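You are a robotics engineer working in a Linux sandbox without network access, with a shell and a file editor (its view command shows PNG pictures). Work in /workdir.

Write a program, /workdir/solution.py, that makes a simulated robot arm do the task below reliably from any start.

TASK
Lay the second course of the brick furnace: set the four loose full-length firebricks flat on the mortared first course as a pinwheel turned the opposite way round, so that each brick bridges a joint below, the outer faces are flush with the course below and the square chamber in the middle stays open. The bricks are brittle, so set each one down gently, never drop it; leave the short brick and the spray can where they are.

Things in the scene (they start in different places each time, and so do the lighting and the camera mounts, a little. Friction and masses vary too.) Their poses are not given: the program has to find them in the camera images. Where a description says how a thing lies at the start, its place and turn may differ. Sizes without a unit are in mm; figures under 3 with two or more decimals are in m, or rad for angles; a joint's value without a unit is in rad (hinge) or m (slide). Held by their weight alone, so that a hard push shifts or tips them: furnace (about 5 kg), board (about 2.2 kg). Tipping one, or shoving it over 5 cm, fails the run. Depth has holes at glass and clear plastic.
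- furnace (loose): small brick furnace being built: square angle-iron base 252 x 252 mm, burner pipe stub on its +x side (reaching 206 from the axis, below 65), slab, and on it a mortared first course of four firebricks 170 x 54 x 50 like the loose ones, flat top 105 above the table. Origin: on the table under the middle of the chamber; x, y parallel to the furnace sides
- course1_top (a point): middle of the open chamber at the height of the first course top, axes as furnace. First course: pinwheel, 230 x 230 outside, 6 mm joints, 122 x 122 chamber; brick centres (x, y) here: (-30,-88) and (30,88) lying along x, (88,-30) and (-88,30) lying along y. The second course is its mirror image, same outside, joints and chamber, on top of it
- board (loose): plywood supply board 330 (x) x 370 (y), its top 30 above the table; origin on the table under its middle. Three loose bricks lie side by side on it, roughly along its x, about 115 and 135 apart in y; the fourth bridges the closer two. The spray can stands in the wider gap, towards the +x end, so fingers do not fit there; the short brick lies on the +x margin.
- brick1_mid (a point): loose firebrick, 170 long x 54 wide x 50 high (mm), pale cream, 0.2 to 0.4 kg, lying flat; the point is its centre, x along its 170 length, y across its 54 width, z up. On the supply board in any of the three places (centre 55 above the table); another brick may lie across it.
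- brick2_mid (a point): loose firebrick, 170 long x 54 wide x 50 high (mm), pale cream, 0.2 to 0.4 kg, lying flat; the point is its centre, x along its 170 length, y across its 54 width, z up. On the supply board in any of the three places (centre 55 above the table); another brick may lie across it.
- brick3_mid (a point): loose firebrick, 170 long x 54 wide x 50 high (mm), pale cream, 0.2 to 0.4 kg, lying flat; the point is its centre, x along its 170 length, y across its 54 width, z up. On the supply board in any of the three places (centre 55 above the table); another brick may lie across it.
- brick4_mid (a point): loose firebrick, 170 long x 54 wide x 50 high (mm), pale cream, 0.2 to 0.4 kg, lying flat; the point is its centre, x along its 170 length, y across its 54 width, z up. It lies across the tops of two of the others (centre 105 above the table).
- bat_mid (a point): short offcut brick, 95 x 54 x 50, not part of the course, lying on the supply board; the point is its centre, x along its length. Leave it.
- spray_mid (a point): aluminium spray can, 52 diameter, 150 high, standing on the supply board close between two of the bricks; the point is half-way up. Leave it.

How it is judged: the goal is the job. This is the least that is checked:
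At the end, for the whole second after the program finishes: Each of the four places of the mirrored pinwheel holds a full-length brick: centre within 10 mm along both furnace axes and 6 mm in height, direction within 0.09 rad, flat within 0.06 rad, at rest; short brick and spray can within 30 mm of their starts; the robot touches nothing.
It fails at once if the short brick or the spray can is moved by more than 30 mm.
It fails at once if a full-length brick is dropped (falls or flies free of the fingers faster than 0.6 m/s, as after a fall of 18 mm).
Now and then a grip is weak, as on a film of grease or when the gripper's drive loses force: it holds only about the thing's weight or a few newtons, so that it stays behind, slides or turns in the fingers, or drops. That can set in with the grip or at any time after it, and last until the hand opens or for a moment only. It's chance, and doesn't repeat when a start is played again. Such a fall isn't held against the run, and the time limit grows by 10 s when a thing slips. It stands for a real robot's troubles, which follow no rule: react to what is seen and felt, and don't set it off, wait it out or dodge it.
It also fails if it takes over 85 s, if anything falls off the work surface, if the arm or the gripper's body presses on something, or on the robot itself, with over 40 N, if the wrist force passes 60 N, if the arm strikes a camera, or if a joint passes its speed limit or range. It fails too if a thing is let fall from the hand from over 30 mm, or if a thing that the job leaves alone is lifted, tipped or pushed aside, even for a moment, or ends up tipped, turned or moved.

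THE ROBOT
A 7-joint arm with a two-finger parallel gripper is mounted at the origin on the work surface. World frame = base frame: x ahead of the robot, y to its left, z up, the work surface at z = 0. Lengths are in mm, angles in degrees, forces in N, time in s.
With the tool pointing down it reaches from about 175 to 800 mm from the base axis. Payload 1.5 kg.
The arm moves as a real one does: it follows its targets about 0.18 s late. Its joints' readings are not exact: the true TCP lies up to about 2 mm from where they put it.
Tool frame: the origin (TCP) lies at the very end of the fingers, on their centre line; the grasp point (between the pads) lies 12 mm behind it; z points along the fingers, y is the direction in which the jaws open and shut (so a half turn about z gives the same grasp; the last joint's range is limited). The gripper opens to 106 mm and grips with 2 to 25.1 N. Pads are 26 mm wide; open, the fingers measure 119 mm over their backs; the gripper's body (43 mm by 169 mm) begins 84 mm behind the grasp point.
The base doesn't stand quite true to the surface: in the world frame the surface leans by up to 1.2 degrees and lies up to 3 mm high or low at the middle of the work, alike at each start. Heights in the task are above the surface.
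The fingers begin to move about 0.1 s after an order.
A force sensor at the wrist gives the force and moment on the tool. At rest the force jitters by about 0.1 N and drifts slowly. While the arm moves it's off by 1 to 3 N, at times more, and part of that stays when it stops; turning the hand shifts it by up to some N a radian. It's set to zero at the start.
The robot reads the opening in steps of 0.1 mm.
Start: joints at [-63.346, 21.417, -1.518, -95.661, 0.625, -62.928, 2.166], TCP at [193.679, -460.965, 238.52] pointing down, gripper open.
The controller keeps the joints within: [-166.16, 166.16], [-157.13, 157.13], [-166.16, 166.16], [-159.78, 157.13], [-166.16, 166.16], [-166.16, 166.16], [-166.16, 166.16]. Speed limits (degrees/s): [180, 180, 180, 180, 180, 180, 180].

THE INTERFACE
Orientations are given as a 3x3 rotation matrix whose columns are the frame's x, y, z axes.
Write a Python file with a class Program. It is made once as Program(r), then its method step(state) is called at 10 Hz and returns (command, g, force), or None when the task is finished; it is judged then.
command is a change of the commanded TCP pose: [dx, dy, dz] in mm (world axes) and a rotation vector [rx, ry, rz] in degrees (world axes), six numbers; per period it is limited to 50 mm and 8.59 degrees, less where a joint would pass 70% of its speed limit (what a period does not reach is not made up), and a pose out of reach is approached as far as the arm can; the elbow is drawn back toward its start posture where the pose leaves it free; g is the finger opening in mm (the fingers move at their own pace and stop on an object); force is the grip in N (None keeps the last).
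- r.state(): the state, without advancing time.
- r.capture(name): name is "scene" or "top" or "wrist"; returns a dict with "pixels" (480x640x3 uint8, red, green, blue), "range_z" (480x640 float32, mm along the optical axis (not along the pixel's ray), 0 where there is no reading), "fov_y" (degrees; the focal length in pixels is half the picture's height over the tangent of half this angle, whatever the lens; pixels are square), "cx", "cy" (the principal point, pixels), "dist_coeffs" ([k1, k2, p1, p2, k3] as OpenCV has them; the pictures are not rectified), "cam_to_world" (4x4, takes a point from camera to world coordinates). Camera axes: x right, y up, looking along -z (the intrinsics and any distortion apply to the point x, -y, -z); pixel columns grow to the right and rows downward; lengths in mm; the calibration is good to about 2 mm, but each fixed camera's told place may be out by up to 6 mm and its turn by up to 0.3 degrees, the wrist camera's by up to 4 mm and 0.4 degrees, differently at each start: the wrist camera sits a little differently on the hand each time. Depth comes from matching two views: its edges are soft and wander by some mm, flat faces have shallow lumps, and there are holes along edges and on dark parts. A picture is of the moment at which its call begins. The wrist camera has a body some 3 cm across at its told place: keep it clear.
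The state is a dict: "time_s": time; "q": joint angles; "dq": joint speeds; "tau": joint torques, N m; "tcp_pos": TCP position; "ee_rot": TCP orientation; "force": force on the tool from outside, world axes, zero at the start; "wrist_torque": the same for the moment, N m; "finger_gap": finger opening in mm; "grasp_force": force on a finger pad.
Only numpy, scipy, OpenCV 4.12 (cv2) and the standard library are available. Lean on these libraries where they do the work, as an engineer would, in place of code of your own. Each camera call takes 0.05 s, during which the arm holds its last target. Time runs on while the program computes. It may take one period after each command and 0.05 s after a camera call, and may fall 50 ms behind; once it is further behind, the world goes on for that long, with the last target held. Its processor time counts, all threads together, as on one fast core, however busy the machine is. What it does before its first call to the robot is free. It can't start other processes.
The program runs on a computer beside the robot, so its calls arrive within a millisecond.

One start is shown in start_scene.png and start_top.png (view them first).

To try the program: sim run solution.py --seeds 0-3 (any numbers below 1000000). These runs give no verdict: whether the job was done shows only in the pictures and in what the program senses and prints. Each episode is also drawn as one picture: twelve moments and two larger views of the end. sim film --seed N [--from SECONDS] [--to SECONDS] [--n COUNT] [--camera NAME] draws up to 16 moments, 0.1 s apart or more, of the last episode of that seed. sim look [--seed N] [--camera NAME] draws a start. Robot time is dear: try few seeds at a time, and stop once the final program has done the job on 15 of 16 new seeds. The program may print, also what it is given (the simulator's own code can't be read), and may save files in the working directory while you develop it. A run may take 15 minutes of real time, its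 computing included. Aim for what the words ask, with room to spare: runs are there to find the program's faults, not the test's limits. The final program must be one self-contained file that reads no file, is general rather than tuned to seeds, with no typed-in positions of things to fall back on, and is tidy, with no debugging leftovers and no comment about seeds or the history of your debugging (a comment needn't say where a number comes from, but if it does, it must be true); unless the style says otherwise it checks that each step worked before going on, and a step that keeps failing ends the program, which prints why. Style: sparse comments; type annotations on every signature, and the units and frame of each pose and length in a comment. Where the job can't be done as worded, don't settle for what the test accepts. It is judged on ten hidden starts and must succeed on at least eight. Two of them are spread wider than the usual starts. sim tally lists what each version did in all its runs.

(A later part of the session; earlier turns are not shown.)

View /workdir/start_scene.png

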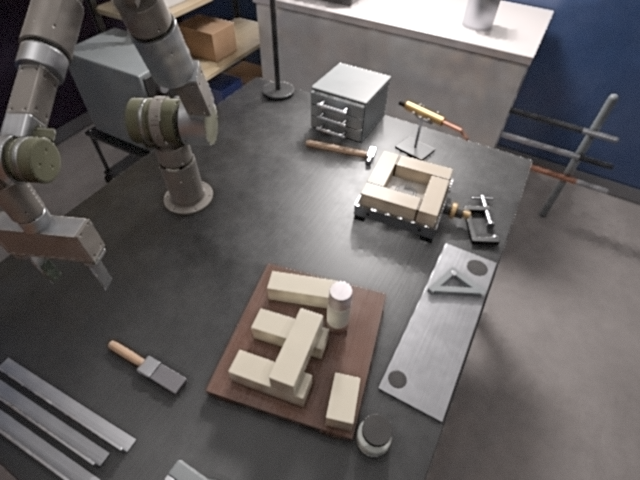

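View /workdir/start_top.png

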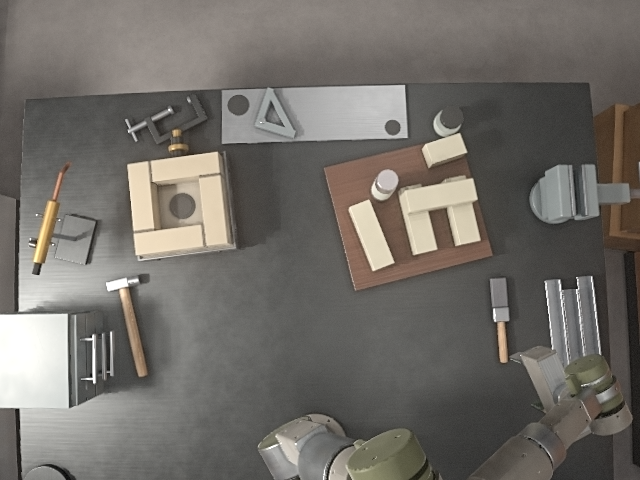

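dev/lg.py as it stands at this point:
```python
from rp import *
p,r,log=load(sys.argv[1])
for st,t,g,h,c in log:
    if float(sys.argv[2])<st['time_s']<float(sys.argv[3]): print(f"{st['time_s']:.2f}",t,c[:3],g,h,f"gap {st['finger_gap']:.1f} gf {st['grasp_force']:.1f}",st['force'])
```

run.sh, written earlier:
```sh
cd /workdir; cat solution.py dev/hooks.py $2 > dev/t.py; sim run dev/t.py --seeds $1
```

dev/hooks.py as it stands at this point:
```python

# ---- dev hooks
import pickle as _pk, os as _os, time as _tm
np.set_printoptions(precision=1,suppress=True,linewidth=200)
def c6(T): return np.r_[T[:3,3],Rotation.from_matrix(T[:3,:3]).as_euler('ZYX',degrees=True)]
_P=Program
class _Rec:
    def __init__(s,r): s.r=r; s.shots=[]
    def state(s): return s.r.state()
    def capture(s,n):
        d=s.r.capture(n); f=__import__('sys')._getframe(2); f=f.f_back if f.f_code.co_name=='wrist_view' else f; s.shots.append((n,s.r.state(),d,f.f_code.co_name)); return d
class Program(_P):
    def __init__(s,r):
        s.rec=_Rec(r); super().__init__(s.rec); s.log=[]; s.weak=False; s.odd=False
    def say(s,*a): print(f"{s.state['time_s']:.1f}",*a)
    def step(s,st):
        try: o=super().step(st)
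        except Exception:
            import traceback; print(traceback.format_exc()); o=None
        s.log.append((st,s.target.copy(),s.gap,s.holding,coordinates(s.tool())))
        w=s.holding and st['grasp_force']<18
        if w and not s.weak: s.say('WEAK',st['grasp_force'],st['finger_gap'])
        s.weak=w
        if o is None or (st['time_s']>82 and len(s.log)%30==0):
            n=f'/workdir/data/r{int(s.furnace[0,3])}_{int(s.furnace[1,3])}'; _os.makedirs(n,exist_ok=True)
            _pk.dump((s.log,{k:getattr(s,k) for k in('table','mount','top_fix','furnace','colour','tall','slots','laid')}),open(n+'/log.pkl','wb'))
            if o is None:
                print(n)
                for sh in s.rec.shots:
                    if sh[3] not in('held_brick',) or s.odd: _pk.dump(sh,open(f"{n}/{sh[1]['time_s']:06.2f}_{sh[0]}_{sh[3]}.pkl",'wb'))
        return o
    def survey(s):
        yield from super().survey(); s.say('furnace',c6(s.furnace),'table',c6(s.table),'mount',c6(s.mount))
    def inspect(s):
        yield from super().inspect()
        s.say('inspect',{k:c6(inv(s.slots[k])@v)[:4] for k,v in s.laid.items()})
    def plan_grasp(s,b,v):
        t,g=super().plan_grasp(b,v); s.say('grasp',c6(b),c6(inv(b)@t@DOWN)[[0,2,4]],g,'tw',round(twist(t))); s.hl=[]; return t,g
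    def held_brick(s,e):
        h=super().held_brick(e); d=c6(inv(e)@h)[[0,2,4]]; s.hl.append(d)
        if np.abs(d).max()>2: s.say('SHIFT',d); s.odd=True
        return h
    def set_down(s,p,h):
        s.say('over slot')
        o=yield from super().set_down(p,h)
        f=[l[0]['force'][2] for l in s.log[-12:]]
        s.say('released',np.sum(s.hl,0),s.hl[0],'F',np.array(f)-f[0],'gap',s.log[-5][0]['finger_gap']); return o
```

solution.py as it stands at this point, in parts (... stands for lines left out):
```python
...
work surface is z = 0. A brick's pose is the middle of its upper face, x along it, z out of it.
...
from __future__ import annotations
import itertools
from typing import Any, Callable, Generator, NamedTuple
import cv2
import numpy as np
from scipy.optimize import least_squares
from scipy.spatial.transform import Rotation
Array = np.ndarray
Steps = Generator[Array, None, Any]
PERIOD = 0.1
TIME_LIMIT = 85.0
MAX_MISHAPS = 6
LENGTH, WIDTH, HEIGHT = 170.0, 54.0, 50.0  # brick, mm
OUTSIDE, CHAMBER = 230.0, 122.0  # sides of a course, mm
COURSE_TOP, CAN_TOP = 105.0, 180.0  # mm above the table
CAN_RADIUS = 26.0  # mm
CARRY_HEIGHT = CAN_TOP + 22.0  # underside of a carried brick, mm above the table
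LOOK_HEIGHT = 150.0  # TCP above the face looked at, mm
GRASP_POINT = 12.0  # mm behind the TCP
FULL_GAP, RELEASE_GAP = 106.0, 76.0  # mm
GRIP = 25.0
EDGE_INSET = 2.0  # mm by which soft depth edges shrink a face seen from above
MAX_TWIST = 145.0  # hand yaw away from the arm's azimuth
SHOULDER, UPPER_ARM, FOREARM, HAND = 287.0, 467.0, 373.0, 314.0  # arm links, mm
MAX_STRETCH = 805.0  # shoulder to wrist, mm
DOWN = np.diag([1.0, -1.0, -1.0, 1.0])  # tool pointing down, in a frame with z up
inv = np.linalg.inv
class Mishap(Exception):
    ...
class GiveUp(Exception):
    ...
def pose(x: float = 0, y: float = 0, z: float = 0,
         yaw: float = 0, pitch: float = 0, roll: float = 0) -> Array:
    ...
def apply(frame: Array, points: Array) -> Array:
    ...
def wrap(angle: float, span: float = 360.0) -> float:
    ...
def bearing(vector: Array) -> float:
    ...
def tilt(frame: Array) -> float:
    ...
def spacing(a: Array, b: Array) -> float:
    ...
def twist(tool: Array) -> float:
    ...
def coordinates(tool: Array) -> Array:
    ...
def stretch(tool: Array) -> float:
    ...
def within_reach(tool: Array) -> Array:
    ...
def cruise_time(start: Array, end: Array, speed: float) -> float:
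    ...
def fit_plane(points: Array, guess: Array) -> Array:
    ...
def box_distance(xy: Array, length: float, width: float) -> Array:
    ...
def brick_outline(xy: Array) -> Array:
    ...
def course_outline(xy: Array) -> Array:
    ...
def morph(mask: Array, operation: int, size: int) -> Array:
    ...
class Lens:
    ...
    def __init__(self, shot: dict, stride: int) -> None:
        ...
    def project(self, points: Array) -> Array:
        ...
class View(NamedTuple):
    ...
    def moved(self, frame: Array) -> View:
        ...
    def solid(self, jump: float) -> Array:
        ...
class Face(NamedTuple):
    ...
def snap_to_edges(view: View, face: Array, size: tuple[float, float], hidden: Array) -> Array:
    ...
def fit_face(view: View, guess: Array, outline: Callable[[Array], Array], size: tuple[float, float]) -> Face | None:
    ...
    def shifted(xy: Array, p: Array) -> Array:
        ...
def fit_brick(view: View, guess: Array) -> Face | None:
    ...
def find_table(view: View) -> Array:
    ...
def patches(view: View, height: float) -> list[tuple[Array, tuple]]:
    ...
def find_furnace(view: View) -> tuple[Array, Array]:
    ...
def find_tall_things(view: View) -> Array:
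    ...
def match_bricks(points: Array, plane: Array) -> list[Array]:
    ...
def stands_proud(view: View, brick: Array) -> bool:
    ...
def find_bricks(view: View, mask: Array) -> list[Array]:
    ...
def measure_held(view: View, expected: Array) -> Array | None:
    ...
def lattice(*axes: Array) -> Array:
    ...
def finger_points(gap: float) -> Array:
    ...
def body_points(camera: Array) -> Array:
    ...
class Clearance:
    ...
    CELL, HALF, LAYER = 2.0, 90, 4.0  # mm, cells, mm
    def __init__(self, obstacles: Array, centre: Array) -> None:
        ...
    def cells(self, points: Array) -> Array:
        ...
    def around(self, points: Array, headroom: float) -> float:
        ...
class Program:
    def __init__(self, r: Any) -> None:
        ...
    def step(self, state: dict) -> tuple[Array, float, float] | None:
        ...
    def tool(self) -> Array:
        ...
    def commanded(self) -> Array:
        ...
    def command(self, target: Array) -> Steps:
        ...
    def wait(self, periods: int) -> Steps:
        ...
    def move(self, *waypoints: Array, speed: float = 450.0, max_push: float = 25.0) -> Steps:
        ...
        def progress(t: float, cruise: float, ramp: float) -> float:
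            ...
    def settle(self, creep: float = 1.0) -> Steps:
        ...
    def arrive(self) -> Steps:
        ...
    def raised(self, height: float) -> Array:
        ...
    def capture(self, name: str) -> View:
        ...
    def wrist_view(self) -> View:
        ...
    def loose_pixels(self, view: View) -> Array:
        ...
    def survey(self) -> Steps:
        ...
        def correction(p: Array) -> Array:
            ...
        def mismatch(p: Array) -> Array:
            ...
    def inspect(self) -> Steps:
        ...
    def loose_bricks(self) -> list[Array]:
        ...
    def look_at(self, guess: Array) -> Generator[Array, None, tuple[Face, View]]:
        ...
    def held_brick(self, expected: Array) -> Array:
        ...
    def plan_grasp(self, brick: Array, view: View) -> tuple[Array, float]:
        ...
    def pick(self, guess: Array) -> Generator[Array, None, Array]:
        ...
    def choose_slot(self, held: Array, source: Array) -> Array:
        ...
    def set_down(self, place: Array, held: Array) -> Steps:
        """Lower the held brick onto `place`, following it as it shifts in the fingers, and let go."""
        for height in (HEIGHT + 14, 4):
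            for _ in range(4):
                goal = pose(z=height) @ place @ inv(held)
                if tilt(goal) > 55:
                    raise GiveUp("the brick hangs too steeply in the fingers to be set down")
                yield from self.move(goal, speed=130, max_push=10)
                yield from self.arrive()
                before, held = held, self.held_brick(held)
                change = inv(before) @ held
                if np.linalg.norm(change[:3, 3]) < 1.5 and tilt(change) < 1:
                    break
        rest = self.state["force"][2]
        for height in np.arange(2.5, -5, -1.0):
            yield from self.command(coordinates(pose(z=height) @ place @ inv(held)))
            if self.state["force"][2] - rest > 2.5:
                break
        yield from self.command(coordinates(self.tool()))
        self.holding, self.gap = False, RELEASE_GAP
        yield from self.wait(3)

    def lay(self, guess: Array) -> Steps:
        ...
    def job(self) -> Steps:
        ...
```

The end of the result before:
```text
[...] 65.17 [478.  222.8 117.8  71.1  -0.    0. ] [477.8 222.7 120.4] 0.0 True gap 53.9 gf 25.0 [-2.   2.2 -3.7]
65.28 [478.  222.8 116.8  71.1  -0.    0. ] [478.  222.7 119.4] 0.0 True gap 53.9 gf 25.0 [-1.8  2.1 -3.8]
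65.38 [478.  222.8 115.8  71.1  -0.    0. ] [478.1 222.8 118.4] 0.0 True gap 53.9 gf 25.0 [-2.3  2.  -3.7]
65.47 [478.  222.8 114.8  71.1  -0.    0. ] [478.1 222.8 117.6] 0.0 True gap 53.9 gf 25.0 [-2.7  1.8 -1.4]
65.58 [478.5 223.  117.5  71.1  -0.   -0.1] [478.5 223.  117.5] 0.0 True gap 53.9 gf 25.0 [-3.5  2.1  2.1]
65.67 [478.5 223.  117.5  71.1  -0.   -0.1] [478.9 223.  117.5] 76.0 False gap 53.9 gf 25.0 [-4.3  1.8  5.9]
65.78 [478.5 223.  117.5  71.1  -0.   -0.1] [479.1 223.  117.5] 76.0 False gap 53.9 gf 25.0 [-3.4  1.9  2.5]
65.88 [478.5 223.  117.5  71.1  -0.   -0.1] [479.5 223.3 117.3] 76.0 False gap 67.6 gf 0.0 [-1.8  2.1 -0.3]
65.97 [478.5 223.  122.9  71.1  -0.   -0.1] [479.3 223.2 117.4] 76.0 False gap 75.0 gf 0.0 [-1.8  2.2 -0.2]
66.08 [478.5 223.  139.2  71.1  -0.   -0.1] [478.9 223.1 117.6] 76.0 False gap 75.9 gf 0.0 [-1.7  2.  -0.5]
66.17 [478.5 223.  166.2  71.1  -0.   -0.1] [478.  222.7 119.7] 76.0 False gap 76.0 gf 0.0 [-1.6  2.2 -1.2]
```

```bash
cd /workdir; rm -r data/r*; python3 - <<'E'
s=open('solution.py').read()
s=s.replace("""        yield from self.command(coordinates(self.tool()))
        self.holding, self.gap = False, RELEASE_GAP""","""        yield from self.command(np.r_[self.target[:2], self.tool()[2, 3], self.target[3:]])
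        self.holding, self.gap = False, RELEASE_GAP""")
open('solution.py','w').write(s)
s=open('dev/hooks.py').read()
s=s.replace("w=s.holding and st['grasp_force']<18","w=s.holding and st['grasp_force']<24")
s=s.replace("s.say('WEAK',st['grasp_force'],st['finger_gap'])","s.say('WEAK',round(st['grasp_force'],1),round(st['finger_gap'],1),s.tool()[:3,3]); s.odd=True")
s=s.replace("s.say('released',np.sum(s.hl,0),s.hl[0],'F',np.array(f)-f[0],'gap',s.log[-5][0]['finger_gap'])","s.say('released',np.sum(s.hl,0),'F',round(max(f)-f[0],1))").replace("        s.say('over slot')\n","")
s=s.replace("{k:c6(inv(s.slots[k])@v)[:4] for k,v in s.laid.items()}","*[f'{k}:{c6(inv(s.slots[k])@v)[[0,1,3]]}' for k,v in s.laid.items()]")
s=s.replace(",'table',c6(s.table),'mount',c6(s.mount)","")
open('dev/hooks.py','w').write(s)
E
sh dev/run.sh 6-13
```

```text
seed 6: ran (53.33 s, 0.53 s of it while the program computed)
  peaks (forces smoothed over 0.04 s; joint_speed as a share of its limit): {'wrist_N': 11.12, 'joint_speed': 0.42}
  printed:
    6.0 furnace [487.  210.2 105.   84.2   0.    0. ]
    8.8 grasp [ 549.  -256.6  130.3   93.5   -0.1    0.1] [  0. -37.   0.] 78.0 tw 119
    16.4 released [-1.3  0.   0.1] F 8.6
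    17.8 inspect 0:[ 0.4 -0.1 -0.2]
    19.8 grasp [553.1 -62.9  80.1   3.4  -0.1   0.2] [  2.1 -36.8 -10. ] 78.0 tw 10
    27.4 released [-0.2  0.4  0.1] F 8.6
    28.8 inspect 0:[ 0.2  0.2 -0.1] 1:[-1.3 -0.7  0.2]
    31.6 grasp [ 590.6 -196.3   80.4   -0.8   -0.1   -0.1] [  0. -37.   0.] 78.0 tw 18
    39.0 released [0.1 0.1 0.1] F 12.0
    40.4 inspect 0:[ 0.5  0.  -0.1] 1:[-1.5 -0.6  0.2] 3:[-0.2  0.4 -0.1]
    42.5 grasp [ 562.  -318.8   80.5   -0.6   -0.2    0.1] [  0. -37.   0.] 78.0 tw 29
    50.5 released [0.2 0.  0.2] F 14.0
    51.9 inspect 0:[ 0.2 -0.  -0.2] 1:[-0.9 -1.1  0.1] 2:[-0.5  0.7 -0.1] 3:[ 0.1  0.2 -0.3]
    Second course laid after 51.9 s
    /workdir/data/r486_210
seed 7: ran (54.13 s, 0.42 s of it while the program computed)
  peaks (forces smoothed over 0.04 s; joint_speed as a share of its limit): {'wrist_N': 7.11, 'joint_speed': 0.67}
  printed:
    5.6 furnace [ 518.9 -312.6  105.    77.5    0.     0. ]
    8.2 grasp [457.4 160.7 129.   91.8   0.    0. ] [  0. -37.   0.] 78.0 tw 72
    12.0 WEAK 23.7 53.9 [506.2  19.5 215.3]
    12.8 SHIFT [-0.2 -3.6 -0.1]
    15.8 released [-1.4 -3.6 -0.1] F 8.5
    17.2 inspect 0:[1.7 0.4 0.4]
    19.4 grasp [447.8 105.9  79.1  -0.3   0.    0.2] [  0. -37.   0.] 78.0 tw -14
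    26.8 released [ 0.4 -0.1  0.1] F 8.3
    28.2 inspect 0:[1.9 0.9 0.4] 1:[-0.  -0.1  0. ]
    31.0 grasp [444.1 222.2  79.   -0.5   0.1  -0.2] [  0. -37.   0.] 78.0 tw -27
    39.1 released [ 0.7  0.1 -0. ] F 9.5
    40.5 inspect 0:[1.4 0.8 0.3] 1:[-0.   0.1 -0. ] 3:[ 0.5  1.  -0.1]
    42.9 grasp [454.8 358.2  79.    4.9   0.1   0.1] [  2.1 -36.8 -10. ] 78.0 tw -33
    51.3 released [ 0.4 -0.5  0. ] F 8.0
    52.7 inspect 0:[1.  0.3 0.4] 1:[-0.2  0.2 -0.1] 2:[-0.2  1.   0. ] 3:[ 1.7  0.2 -0. ]
    Second course laid after 52.7 s
    /workdir/data/r518_-312
seed 8: ran (55.2 s, 0.5 s of it while the program computed)
  peaks (forces smoothed over 0.04 s; joint_speed as a share of its limit): {'wrist_N': 10.59, 'joint_speed': 0.54}
  printed:
    6.0 furnace [502.7 199.3 105.   12.9   0.    0. ]
    9.0 grasp [ 518.3 -402.9  130.    81.4   -0.1   -0.3] [  0. -37.   0.] 78.0 tw 119
    16.8 released [-1.3 -0.4  0. ] F 7.3
    18.2 inspect 1:[ 0.1  0.  -0.1]
    20.6 grasp [ 495.9 -249.6   79.7   -1.    -0.1   -0. ] [  0. -37.   0.] 78.0 tw 26
    28.5 released [0.3 0.8 0. ] F 10.6
    29.9 inspect 1:[ 0.5 -0.6 -0.1] 2:[-1.  -0.8 -0.2]
    32.0 grasp [ 520.1 -341.7   80.   174.6    0.1   -0.1] [  0. -37.   0.] 78.0 tw 28
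    39.6 released [0.1 0.4 0. ] F 6.6
    41.0 inspect 0:[-0.3  0.8 -0.2] 1:[ 0.7 -0.7 -0.2] 2:[-0.8 -0.9 -0.1]
    44.3 grasp [ 525.7 -461.8   80.1  175.1    0.1    0.2] [  0. -37.   0.] 78.0 tw 36
    52.4 released [-0.2 -0.1  0. ] F 13.1
    53.8 inspect 0:[ 0.2  0.3 -0. ] 1:[-0.7 -0.8 -0.2] 2:[-0.6 -0.1  0.1] 3:[-0.9  1.6 -0. ]
    Second course laid after 53.8 s
    /workdir/data/r502_199
seed 9: ran (54.25 s, 0.45 s of it while the program computed)
  peaks (forces smoothed over 0.04 s; joint_speed as a share of its limit): {'wrist_N': 6.23, 'joint_speed': 0.54}
  printed:
    5.6 furnace [ 529.8 -321.9  105.    12.7    0.     0. ]
    8.2 grasp [537.9 210.4 129.7  95.5  -0.    0.2] [  0. -37.   0.] 78.0 tw 74
    15.8 released [-0.9  0.5 -0. ] F 7.9
    17.1 inspect 1:[ 0.9 -0.6 -0. ]
    19.8 grasp [494.4 149.   79.6 177.   -0.    0.1] [  0. -37.   0.] 78.0 tw -20
    27.7 released [0.4 0.4 0.1] F 7.2
    29.1 inspect 0:[ 0.2  0.7 -0.1] 1:[ 0.6 -1.1 -0.3]
    31.3 grasp [513.4 267.3  79.8 174.8  -0.   -0.1] [  0. -37.   0.] 78.0 tw -33
    39.0 released [0.8 0.6 0.1] F 6.9
    40.4 inspect 0:[ 0.7  0.7 -0.1] 1:[ 0.5 -0.8 -0. ] 2:[-1.  -0.8 -0. ]
    42.9 grasp [490.  390.3  79.7  20.7   0.    0. ] [  0. -37.   0.] 78.0 tw -18
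    51.4 released [0.6 0.7 0.1] F 10.2
    52.8 inspect 0:[ 0.2  0.5 -0. ] 1:[ 0.7 -0.5 -0.1] 2:[-0.9 -0.7  0. ] 3:[ 0.2  1.2 -0. ]
    Second course laid after 52.8 s
    /workdir/data/r529_-321
seed 10: ran (54.22 s, 0.62 s of it while the program computed)
  peaks (forces smoothed over 0.04 s; joint_speed as a share of its limit): {'wrist_N': 7.9, 'joint_speed': 0.42}
  printed:
    6.0 furnace [523.8 206.5 105.   73.9   0.    0. ]
    8.8 grasp [ 515.8 -377.5  130.6   85.8    0.    -0.3] [  0. -37.   0.] 78.0 tw 122
    16.4 released [ 0.6  0.3 -0.1] F 6.6
    17.8 inspect 0:[-0.  -0.1 -0.1]
    19.9 grasp [ 545.4 -193.9   80.4  176.1    0.     0.1] [ -2.1 -36.8 -10. ] 78.0 tw 16
    27.6 released [ 1.7  1.3 -0. ] F 7.5
    29.0 inspect 0:[-0.3 -0.2 -0. ] 1:[ 1.4 -0.2  0.1]
    31.2 grasp [ 543.  -323.2   80.7   -1.1   -0.1    0. ] [  0. -37.   0.] 78.0 tw 30
    38.8 released [ 0.2  0.6 -0. ] F 9.7
    40.2 inspect 0:[-0.1 -0.3 -0.1] 1:[ 1.5 -0.3 -0. ] 3:[-0.1 -0.  -0. ]
    42.6 grasp [ 548.4 -438.4   80.8  176.6    0.1    0. ] [ -0. -37.   0.] 78.0 tw 35
    51.3 released [0.5 0.6 0.5] F 11.5
    52.7 inspect 0:[-0.2 -0.1 -0.1] 1:[ 1.7 -0.9 -0. ] 2:[-0.9  0.8  0. ] 3:[-0.4 -0.1 -0.1]
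    Second course laid after 52.7 s
    /workdir/data/r523_206
seed 11: ran (52.66 s, 0.56 s of it while the program computed)
  peaks (forces smoothed over 0.04 s; joint_speed as a share of its limit): {'wrist_N': 12.51, 'joint_speed': 0.43}
  printed:
    5.9 furnace [463.3 124.2 105.   68.2   0.    0. ]
    8.7 grasp [ 492.1 -366.6  130.6   81.5   -0.1   -0. ] [ -0. -37.   0.] 78.0 tw 118
    16.3 released [-0.2 -0.4  0. ] F 7.8
    17.7 inspect 0:[ 0.4 -0.3  0. ]
    19.7 grasp [ 520.2 -174.1   80.3  171.1    0.    -0.1] [ -2.1 -36.8 -10. ] 78.0 tw 10
    27.4 released [0.8 0.2 0. ] F 8.2
    28.8 inspect 0:[0.1 0.4 0. ] 1:[ 0.2 -0.8 -0.2]
    30.8 grasp [ 487.4 -310.8   80.6  171.2    0.    -0.2] [  0. -37.   0.] 78.0 tw 24
    38.2 released [-0.   0.1 -0. ] F 7.4
    39.6 inspect 0:[0.4 0.1 0. ] 1:[ 0.1 -0.7  0. ] 3:[ 0.1  0.1 -0.1]
    41.8 grasp [ 482.  -424.6   80.7  173.3    0.1   -0.1] [  0. -37.   0.] 78.0 tw 35
    49.8 released [ 0.2 -0.2  0.2] F 16.2
    51.2 inspect 0:[ 0.3 -0.2  0.1] 1:[-0.2 -1.1 -0.1] 2:[-0.8  0.4 -0. ] 3:[ 0.5  0.1 -0.1]
    Second course laid after 51.2 s
    /workdir/data/r463_124
seed 12: ran (70.14 s, 0.54 s of it while the program computed)
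  peaks (forces smoothed over 0.04 s; joint_speed as a share of its limit): {'wrist_N': 6.48, 'joint_speed': 0.7}
  printed:
    5.3 furnace [ 529.7 -288.5  105.    75.2    0.     0. ]
    7.4 grasp [529.4 230.  129.3  93.8   0.    0.1] [  0. -37.   0.] 78.0 tw 70
    15.2 released [-0.7 -0.6 -0.1] F 6.3
    16.6 inspect 0:[1.4 0.5 0.1]
    19.0 grasp [505.5 167.5  79.2 176.1  -0.1  -0.2] [  0. -37.   0.] 78.0 tw -22
    27.0 released [-0.4 -0.6 -0. ] F 7.3
    28.4 inspect 0:[ 1.8  0.2 -0.3] 3:[0.2 1.6 0. ]
    30.6 grasp [488.7 286.8  79.4 173.6  -0.   -0. ] [  0. -37.   0.] 78.0 tw -37
    32.9 WEAK 14.2 54.0 [488.2 286.8  43.1]
    33.4 s: the brick slipped out of the fingers
    36.1 inspect 0:[ 1.5 -0.   0.1] 3:[2.  1.9 0. ]
    38.4 grasp [489.1 288.3  79.3 173.5  -0.    0. ] [  0. -37.   0.] 78.0 tw -37
    40.6 WEAK 18.2 54.0 [488.5 288.3  43. ]
    41.1 s: the brick slipped out of the fingers
    43.8 inspect 0:[1.4 0.  0. ] 3:[2. 2. 0.]
    46.0 grasp [489.5 289.7  79.3 173.4  -0.   -0.1] [  0. -37.   0.] 78.0 tw -37
    53.9 released [ 0.1 -0.2 -0. ] F 9.1
    55.3 inspect 0:[2.  0.4 0.1] 1:[-2.4 -1.  -0.2] 3:[ 1.3  1.7 -0. ]
    57.8 grasp [563.  427.8  79.3 168.3  -0.1  -0. ] [ -4.1 -36.3 -20. ] 78.0 tw -49
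    67.3 released [-0.9 -1.6  0. ] F 8.6
    68.7 inspect 0:[0.3 0.4 0.1] 1:[-2.3  0.6  0. ] 2:[-1.4  0.4 -0.1] 3:[ 1.2 -0.1  0. ]
    Second course laid after 68.7 s
    /workdir/data/r529_-288
seed 13: ran (53.38 s, 0.58 s of it while the program computed)
  peaks (forces smoothed over 0.04 s; joint_speed as a share of its limit): {'wrist_N': 6.0, 'joint_speed': 0.42}
  printed:
    6.3 furnace [571.4 204.  105.   69.2   0.    0. ]
    9.0 grasp [ 455.4 -232.2  130.1   73.     0.     0. ] [  0. -37.   0.] 78.0 tw 100
    16.6 released [-0.2  0.1 -0.1] F 6.8
    18.0 inspect 0:[ 0.3 -0.6 -0.1]
    20.1 grasp [548.5 -44.8  80.1 162.    0.    0. ] [  0. -37.   0.] 78.0 tw -13
    27.5 released [ 0.3  1.  -0.1] F 7.7
    28.9 inspect 0:[0.3 0.5 0. ] 1:[ 0.1 -0.4 -0.1]
    31.6 grasp [ 474.3 -183.6   80.2  163.9    0.1   -0.1] [  0. -37.   0.] 78.0 tw 5
    34.9 SHIFT [-0.2 -3.   0.1]
    39.0 released [-0.  -3.1  0.1] F 8.6
    40.4 inspect 0:[ 0.2  0.1 -0.3] 1:[-0.2 -0.3 -0.1] 3:[-0.  -0.3 -0.1]
    42.5 grasp [ 454.  -299.9   80.3  159.8    0.1   -0.2] [ -0. -37.   0.] 78.0 tw 13
    50.5 released [-0.3 -0.1  0.2] F 9.2
    51.9 inspect 0:[ 0.5 -0.5  0. ] 1:[-1.  -0.5 -0. ] 2:[-0.8  1.1 -0.1] 3:[ 1.  -0.4 -0.1]
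    Second course laid after 51.9 s
    /workdir/data/r571_203
seed 6 drawn, picture: /workdir/pics/film_25_6.png
seed 7 drawn, picture: /workdir/pics/film_25_7.png
seed 8 drawn, picture: /workdir/pics/film_25_8.png
seed 9 drawn, picture: /workdir/pics/film_25_9.png
seed 10 drawn, picture: /workdir/pics/film_25_10.png
seed 11 drawn, picture: /workdir/pics/film_25_11.png
seed 12 drawn, picture: /workdir/pics/film_25_12.png
seed 13 drawn, picture: /workdir/pics/film_25_13.png
8 run
```

```bash
cd /workdir/dev; python3 lg.py ../data/r518_-312 11.6 12.5; python3 lg.py ../data/r571_203 33.6 35 ; python3 lg.py ../data/r463_124 48.3 50; python3 lg.py ../data/r529_-288 62 67.5
cat > inj.py <<'E'

_Q=Program
class Program(_Q):
    def __init__(s,r):
        super().__init__(r); s.n=0; s.t0=None; s.was=False; s.plan=None
    def step(s,st):
        o=super().step(st)
        if o is None: return o
        if s.holding and not s.was:
            s.n+=1; s.t0=st['time_s']
            if s.plan is None:
                g=np.random.default_rng(int(s.furnace[0,3])+SALT); s.plan=(int(g.integers(1,4)),g.uniform(*WINDOW)); s.say('INJECT',s.plan)
        s.was=s.holding
        if s.holding and s.n==s.plan[0] and st['time_s']-s.t0>s.plan[1]:
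            s.odd=True; return o[0],o[1],2.0 
        return o
SALT=0; WINDOW=(1.3,2.6)
E
cd ..; sh dev/run.sh 14 dev/inj.py
```

```text
11.62 [486.5  73.4 215.   89.1   0.    0. ] [461.4 148.2 214.6] 0.0 True gap 53.9 gf 25.0 [-4.8  0.1 -2.2]
11.72 [500.2  32.4 215.   87.9   0.    0. ] [469.1 127.2 215.3] 0.0 True gap 53.9 gf 25.0 [-4.6 -0.5 -2.8]
11.82 [513.9  -8.6 215.   86.6   0.    0. ] [479.7  96.9 215.3] 0.0 True gap 53.9 gf 25.0 [-4.2 -1.  -3.9]
11.93 [527.6 -49.7 215.   85.3   0.    0. ] [492.7  59.3 215.3] 0.0 True gap 53.9 gf 25.0 [-3.4 -1.1 -2.6]
12.03 [541.3 -90.7 215.   84.    0.    0. ] [506.2  19.5 215.3] 0.0 True gap 53.9 gf 23.7 [-4.5 -0.6 -2.3]
12.12 [ 555.  -131.7  215.    82.8    0.     0. ] [519.6 -21.  215. ] 0.0 True gap 53.9 gf 25.0 [-3.7 -0.5 -2.4]
12.22 [ 568.7 -172.7  215.    81.5    0.     0. ] [533.4 -61.9 214.9] 0.0 True gap 53.9 gf 25.0 [-3.4 -0.6 -2.3]
12.32 [ 582.4 -213.8  215.    80.2    0.     0. ] [ 547.  -102.8  214.6] 0.0 True gap 53.9 gf 25.0 [-3.9 -0.1 -3.1]
12.43 [ 595.1 -251.7  215.    79.     0.     0. ] [ 560.4 -144.2  214.4] 0.0 True gap 53.9 gf 25.0 [-4.1 -1.3 -3.2]
33.68 [ 474.3 -183.5   47.   -16.1   -0.1    0.1] [ 474.5 -183.5   43.7] 0.0 True gap 53.9 gf 25.0 [ 0.6 -2.  -0. ]
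33.78 [ 474.3 -183.5   58.2  -16.1   -0.1    0.1] [ 474.5 -183.5   43.7] 0.0 True gap 53.9 gf 25.0 [ 0.7 -1.4  0.7]
33.88 [ 474.3 -183.6   69.5  -16.1   -0.1    0.1] [ 473.2 -183.    44.2] 0.0 True gap 53.9 gf 25.0 [ 1.7 -2.  -4.2]
33.98 [ 474.3 -183.6   73.2  -16.1   -0.1    0.1] [ 470.7 -182.2   50.6] 0.0 True gap 53.9 gf 25.0 [ 0.4 -1.6 -4. ]
34.08 [ 474.3 -183.6   77.7  -16.1   -0.1    0.1] [ 473.8 -183.5   62. ] 0.0 True gap 53.9 gf 25.0 [ 1.2 -2.  -3.1]
34.18 [ 474.3 -183.6   91.1  -16.1   -0.1    0.1] [ 474.3 -183.9   69.8] 0.0 True gap 53.9 gf 25.0 [ 1.3 -2.  -3. ]
34.28 [ 474.3 -183.6  113.4  -16.1   -0.1    0.1] [ 473.4 -183.5   74.7] 0.0 True gap 53.9 gf 25.0 [ 0.8 -2.  -3.8]
34.38 [ 474.3 -183.6  144.1  -16.1   -0.1    0.1] [ 473.  -183.2   84.1] 0.0 True gap 53.9 gf 25.0 [ 0.4 -1.9 -4.1]
34.48 [ 474.3 -183.6  174.8  -16.1   -0.1    0.1] [ 473.3 -183.4  101.4] 0.0 True gap 53.9 gf 25.0 [ 1.1 -2.5 -3.9]
34.58 [ 474.3 -183.6  197.1  -16.1   -0.1    0.1] [ 473.5 -183.4  126.1] 0.0 True gap 53.9 gf 25.0 [ 0.9 -1.8 -3.9]
34.68 [ 474.3 -183.6  210.5  -16.1   -0.1    0.1] [ 474.4 -183.9  155.1] 0.0 True gap 53.9 gf 25.0 [ 0.6 -1.5 -3.3]
34.78 [ 474.3 -183.6  215.   -16.1   -0.1    0.1] [ 474.5 -184.5  181.1] 0.0 True gap 53.9 gf 25.0 [ 0.2 -1.9 -2.5]
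34.88 [ 476.  -178.2  215.1  -16.2   -0.1    0.1] [ 474.  -184.8  199.8] 0.0 True gap 53.9 gf 25.0 [ 1.  -1.8 -2.7]
48.38 [370.4 129.  122.2  68.2  -0.1   0. ] [370.6 129.7 141.8] 0.0 True gap 53.9 gf 25.0 [ 1.8  2.7 -2.5]
48.48 [370.4 129.  122.2  68.2  -0.1   0. ] [370.3 129.5 131.6] 0.0 True gap 53.9 gf 25.0 [ 1.6  2.7 -3.1]
48.58 [370.4 129.  122.2  68.2  -0.1   0. ] [370.2 129.1 125.7] 0.0 True gap 53.9 gf 25.0 [ 1.4  2.4 -3.1]
48.67 [370.4 129.  122.2  68.2  -0.1   0. ] [370.4 129.1 123.7] 0.0 True gap 53.9 gf 25.0 [ 1.5  2.6 -2.4]
48.77 [370.4 129.  120.7  68.2  -0.2   0. ] [369.8 128.9 122.9] 0.0 True gap 53.9 gf 25.0 [ 1.7  2.4 -2.3]
48.92 [370.4 129.  119.7  68.2  -0.2   0. ] [369.2 128.7 122.3] 0.0 True gap 53.9 gf 25.0 [ 1.4  2.5 -2.4]
49.02 [370.4 129.  118.7  68.2  -0.2   0. ] [369.8 129.  121.7] 0.0 True gap 53.9 gf 25.0 [ 1.7  2.6 -2.4]
49.12 [370.4 129.  117.7  68.2  -0.2   0. ] [369.7 128.9 120.6] 0.0 True gap 53.9 gf 25.0 [ 1.7  2.6 -2.4]
49.23 [370.4 129.  116.7  68.2  -0.2   0. ] [369.9 129.  119.6] 0.0 True gap 53.9 gf 25.0 [ 1.6  2.6 -2.4]
49.33 [370.4 129.  115.7  68.2  -0.2   0. ] [370.  129.  118.6] 0.0 True gap 53.9 gf 25.0 [ 1.5  2.8 -1.1]
49.42 [370.4 129.  118.5  68.2  -0.2   0. ] [370.  129.  118.5] 0.0 True gap 53.9 gf 25.0 [-0.3  2.9  7.7]
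49.52 [370.4 129.  118.5  68.2  -0.2   0. ] [370.  129.  118.5] 76.0 False gap 53.9 gf 25.0 [-1.5  2.9 13.1]
49.62 [370.4 129.  118.5  68.2  -0.2   0. ] [370.  129.  118.5] 76.0 False gap 53.9 gf 25.0 [-0.4  2.7  5.7]
49.73 [370.4 129.  118.5  68.2  -0.2   0. ] [371.1 129.4 118.7] 76.0 False gap 67.6 gf 0.0 [1.5 2.6 0.3]
49.83 [370.4 129.  124.5  68.2  -0.2   0. ] [370.6 129.2 118.8] 76.0 False gap 75.0 gf 0.0 [1.4 2.7 0. ]
49.92 [370.4 129.  142.6  68.2  -0.2   0. ] [370.2 129.1 119. ] 76.0 False gap 75.9 gf 0.0 [ 1.7  2.7 -0.1]
62.04 [513.8 130.6 216.4  24.2 -20.    0. ] [536.  238.5 218.5] 0.0 True gap 53.9 gf 25.0 [ 2.2 -1.1 -3.8]
62.14 [506.4  89.4 216.5  29.2 -20.    0. ] [528.6 197.6 218.6] 0.0 True gap 53.9 gf 25.0 [ 1.8 -1.7 -2.6]
62.24 [499.   48.1 216.6  34.2 -20.    0. ] [521.6 159.7 218.8] 0.0 True gap 53.9 gf 25.0 [ 0.5 -0.3 -3.5]
62.34 [491.6   6.9 216.7  39.2 -20.    0. ] [515.5 124.3 218.9] 0.0 True gap 53.9 gf 25.0 [ 1.1 -1.4 -3.1]
62.44 [484.2 -34.3 216.8  44.2 -20.    0. ] [509.3  89.5 218.8] 0.0 True gap 53.9 gf 25.0 [ 1.6 -0.7 -3.2]
62.54 [476.8 -75.6 216.9  49.2 -20.    0. ] [503.   54.3 218.7] 0.0 True gap 53.9 gf 25.0 [ 1.2 -0.3 -3.8]
62.64 [ 469.4 -116.8  217.    54.2  -20.     0. ] [495.1  17.3 217.6] 0.0 True gap 53.9 gf 25.0 [ 0.6 -0.6 -4. ]
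62.74 [ 462.  -158.   217.    59.2  -20.     0. ] [488.4 -21.9 218.3] 0.0 True gap 53.9 gf 25.0 [ 2.2 -0.4 -2.8]
62.84 [ 454.6 -199.2  217.1   64.2  -20.     0. ] [481.8 -61.5 218.5] 0.0 True gap 53.9 gf 25.0 [ 2.1  1.3 -3.3]
62.94 [ 447.6 -238.3  217.2   69.   -20.     0. ] [ 474.7 -102.4  218.5] 0.0 True gap 53.9 gf 25.0 [ 1.2 -0.  -2.5]
63.04 [ 442.5 -266.7  217.3   72.4  -20.     0. ] [ 467.9 -142.9  218.7] 0.0 True gap 53.9 gf 25.0 [ 0.9  0.  -3.8]
63.14 [ 439.4 -283.8  217.3   74.5  -20.     0. ] [ 460.4 -183.3  218.5] 0.0 True gap 53.9 gf 25.0 [ 3.  -1.3 -3.2]
63.24 [ 438.4 -289.5  217.3   75.2  -20.     0. ] [ 453.2 -217.9  218. ] 0.0 True gap 53.9 gf 25.0 [ 2.1 -1.4 -3. ]
63.34 [ 438.4 -289.5  214.6   75.2  -20.     0. ] [ 448.1 -241.8  217.7] 0.0 True gap 53.9 gf 25.0 [ 1.5 -1.2 -3.9]
63.49 [ 438.4 -289.6  206.2   75.2  -20.     0. ] [ 444.3 -258.1  217.5] 0.0 True gap 53.9 gf 25.0 [ 1.8 -0.9 -2.8]
63.59 [ 438.3 -289.8  195.4   75.2  -20.     0. ] [ 445.  -258.6  216. ] 0.0 True gap 53.9 gf 25.0 [ 2.2  0.1 -2.7]
63.69 [ 438.3 -290.   187.1   75.2  -20.     0. ] [ 446.  -259.3  211. ] 0.0 True gap 53.9 gf 25.0 [ 2.1  0.1 -2.8]
63.79 [ 438.3 -290.   184.3   75.2  -20.     0. ] [ 445.8 -259.7  201.8] 0.0 True gap 53.9 gf 25.0 [ 2.3 -0.3 -3.1]
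63.89 [ 438.3 -290.   184.3   75.2  -20.     0. ] [ 445.2 -259.1  192.2] 0.0 True gap 53.9 gf 25.0 [ 2.5  0.3 -3.6]
63.99 [ 438.3 -290.   184.3   75.2  -20.     0. ] [ 444.9 -259.2  186.7] 0.0 True gap 53.9 gf 25.0 [ 1.8  0.1 -3.7]
64.09 [ 438.3 -290.   184.3   75.2  -20.     0. ] [ 445.1 -259.3  184.7] 0.0 True gap 53.9 gf 25.0 [ 2.   0.  -3.3]
64.19 [ 438.3 -290.   184.3   75.2  -20.     0. ] [ 445.3 -259.3  184.2] 0.0 True gap 53.9 gf 25.0 [ 2.2 -0.1 -3.3]
64.29 [ 438.3 -290.   184.3   75.2  -20.     0. ] [ 445.2 -259.3  184. ] 0.0 True gap 53.9 gf 25.0 [ 2.1 -0.1 -3.3]
64.39 [ 444.3 -263.1  183.8   71.8  -19.7    0. ] [ 445.1 -259.2  183.8] 0.0 True gap 53.9 gf 25.0 [ 2.3 -0.1 -3.3]
64.49 [ 441.7 -274.6  184.    73.2  -19.9    0. ] [ 445.  -259.2  183.6] 0.0 True gap 53.9 gf 25.0 [ 2.2 -0.1 -3.2]
64.59 [ 439.1 -286.2  184.2   74.7  -20.     0. ] [ 444.4 -259.5  183.3] 0.0 True gap 53.9 gf 25.0 [ 2.1  1.2 -3.6]
64.69 [ 438.3 -290.   184.3   75.2  -20.    -0. ] [ 443.1 -267.9  183.6] 0.0 True gap 53.9 gf 25.0 [ 2.7  0.4 -2.6]
64.79 [ 438.3 -290.   184.3   75.2  -20.    -0. ] [ 440.3 -279.6  183.4] 0.0 True gap 53.9 gf 25.0 [ 1.9 -0.5 -3.6]
64.89 [ 438.3 -290.   184.3   75.2  -20.    -0. ] [ 438.4 -286.8  183.2] 0.0 True gap 53.9 gf 25.0 [ 1.5 -0.4 -3.2]
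64.99 [ 438.3 -290.   184.3   75.2  -20.    -0. ] [ 438.2 -289.   183.6] 0.0 True gap 53.9 gf 25.0 [ 1.8  0.  -3.6]
65.09 [ 438.3 -290.   181.5   75.2  -20.    -0. ] [ 438.4 -289.3  184. ] 0.0 True gap 53.9 gf 25.0 [ 2.   0.1 -3.5]
65.24 [ 438.3 -290.   173.1   75.2  -20.    -0. ] [ 438.5 -289.5  184.1] 0.0 True gap 53.9 gf 25.0 [ 2.2  0.1 -3.4]
65.34 [ 438.3 -290.   160.6   75.2  -20.    -0. ] [ 438.9 -289.9  182.9] 0.0 True gap 53.9 gf 25.0 [ 1.7  0.5 -3.6]
65.44 [ 438.3 -290.   148.    75.2  -20.    -0. ] [ 439.3 -291.5  177.7] 0.0 True gap 53.9 gf 25.0 [ 2.3 -0.5 -3.2]
65.54 [ 438.3 -290.   135.5   75.2  -20.1   -0. ] [ 438.5 -290.8  167.3] 0.0 True gap 53.9 gf 25.0 [ 1.8  0.1 -3.3]
65.64 [ 438.3 -290.   127.1   75.2  -20.1   -0. ] [ 438.4 -290.3  155.3] 0.0 True gap 53.9 gf 25.0 [ 2.5  0.2 -3.4]
65.74 [ 438.3 -290.   124.3   75.2  -20.1   -0. ] [ 438.3 -290.2  143.1] 0.0 True gap 53.9 gf 25.0 [ 2.1 -0.1 -3.4]
65.84 [ 438.3 -290.   124.3   75.2  -20.1   -0. ] [ 438.  -289.9  133. ] 0.0 True gap 53.9 gf 25.0 [ 2.  -0.5 -3.8]
65.94 [ 438.3 -290.   124.3   75.2  -20.1   -0. ] [ 438.  -289.8  127.2] 0.0 True gap 53.9 gf 25.0 [ 2.  -0.1 -3.5]
66.04 [ 438.3 -290.   124.3   75.2  -20.1   -0. ] [ 438.3 -290.1  125.3] 0.0 True gap 53.9 gf 25.0 [ 2.   0.1 -3.2]
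66.14 [ 438.2 -290.1  122.8   75.2  -20.     0. ] [ 438.5 -290.2  124.8] 0.0 True gap 53.9 gf 25.0 [ 2.  -0.  -3.3]
66.29 [ 438.2 -290.1  121.8   75.2  -20.     0. ] [ 438.4 -290.1  124.4] 0.0 True gap 53.9 gf 25.0 [ 2.1  0.2 -3.3]
66.39 [ 438.2 -290.1  120.8   75.2  -20.     0. ] [ 438.4 -290.2  123.5] 0.0 True gap 53.9 gf 25.0 [ 2.  -0.2 -3.4]
66.49 [ 438.2 -290.1  119.8   75.2  -20.     0. ] [ 438.2 -290.1  122.3] 0.0 True gap 53.9 gf 25.0 [ 1.8 -0.2 -3.7]
66.59 [ 438.2 -290.1  118.8   75.2  -20.     0. ] [ 438.2 -290.1  121.3] 0.0 True gap 53.9 gf 25.0 [ 2.   0.1 -3.1]
66.69 [ 438.2 -290.1  117.8   75.2  -20.     0. ] [ 438.2 -290.1  120.3] 0.0 True gap 53.9 gf 25.0 [ 2.   0.  -3.2]
66.79 [ 438.2 -290.1  116.8   75.2  -20.     0. ] [ 438.2 -290.1  119.3] 0.0 True gap 53.9 gf 25.0 [ 2.   0.2 -3.1]
66.89 [ 438.2 -290.1  119.1   75.2  -20.     0. ] [ 438.3 -290.2  119.1] 0.0 True gap 53.9 gf 25.0 [0.9 0.3 1.5]
66.99 [ 438.2 -290.1  119.1   75.2  -20.     0. ] [ 438.3 -290.2  119.1] 76.0 False gap 53.9 gf 25.0 [0.2 0.8 5.4]
67.09 [ 438.2 -290.1  119.1   75.2  -20.     0. ] [ 438.3 -290.2  119.1] 76.0 False gap 53.9 gf 25.0 [0.1 0.7 5.4]
67.19 [ 438.2 -290.1  119.1   75.2  -20.     0. ] [ 438.5 -290.1  118.1] 76.0 False gap 67.6 gf 0.0 [ 1.4  0.2 -0.5]
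67.29 [ 438.2 -290.1  125.1   75.2  -20.    -0. ] [ 438.7 -290.2  118.4] 76.0 False gap 75.0 gf 0.0 [ 2.2 -0.3  0.3]
67.39 [ 438.2 -290.1  143.2   75.2  -20.    -0. ] [ 438.2 -289.9  118.5] 76.0 False gap 75.9 gf 0.0 [ 2.2 -0.2  0. ]
67.49 [ 438.2 -290.1  173.1   75.2  -20.    -0. ] [ 436.6 -288.5  121.1] 76.0 False gap 76.0 gf 0.0 [ 2.3 -0.1 -0.4]
seed 14: ran (52.74 s, 0.54 s of it while the program computed)
  peaks (forces smoothed over 0.04 s; joint_speed as a share of its limit): {'wrist_N': 6.85, 'joint_speed': 0.52}
  printed:
    5.2 furnace [ 452.  -292.8  105.    16.3    0.     0. ]
    7.3 grasp [543.7 169.8 130.1  89.5  -0.1  -0.2] [  0. -37.   0.] 78.0 tw 72
    9.4 INJECT (3, 1.5479554721828475)
    14.7 released [-0.3  0.3 -0. ] F 9.5
    16.1 inspect 1:[-0.  -1.1  0.1]
    18.6 grasp [549.4 115.4  79.9   7.2  -0.1   0. ] [  0. -37.   0.] 78.0 tw -5
    26.4 released [-0.6  0.2  0.1] F 8.7
    27.8 inspect 0:[ 0.7  0.  -0.1] 1:[-0.7 -1.1 -0. ]
    29.9 grasp [541.  227.2  80.2   5.7  -0.    0.3] [ -0. -37.   0.] 78.0 tw -17
    33.7 WEAK 2.0 54.0 [529.2 190.7 214.6]
    37.6 released [0.8 0.1 0.1] F 7.5
    39.0 inspect 0:[ 1.2  0.1 -0.1] 1:[-0.7 -1.1 -0. ] 2:[-1.2  0.4  0. ]
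    41.5 grasp [518.9 364.9  80.4   8.5   0.    0.1] [  2.1 -36.8 -10. ] 78.0 tw -27
    49.9 released [0.3 0.1 0. ] F 9.7
    51.3 inspect 0:[ 1. -0.  0.] 1:[-1.2 -0.6  0. ] 2:[-0.6  0.1 -0. ] 3:[ 0.3  1.  -0.1]
    Second course laid after 51.3 s
    /workdir/data/r451_-292
seed 14 drawn, picture: /workdir/pics/film_26_14.png
1 run
```

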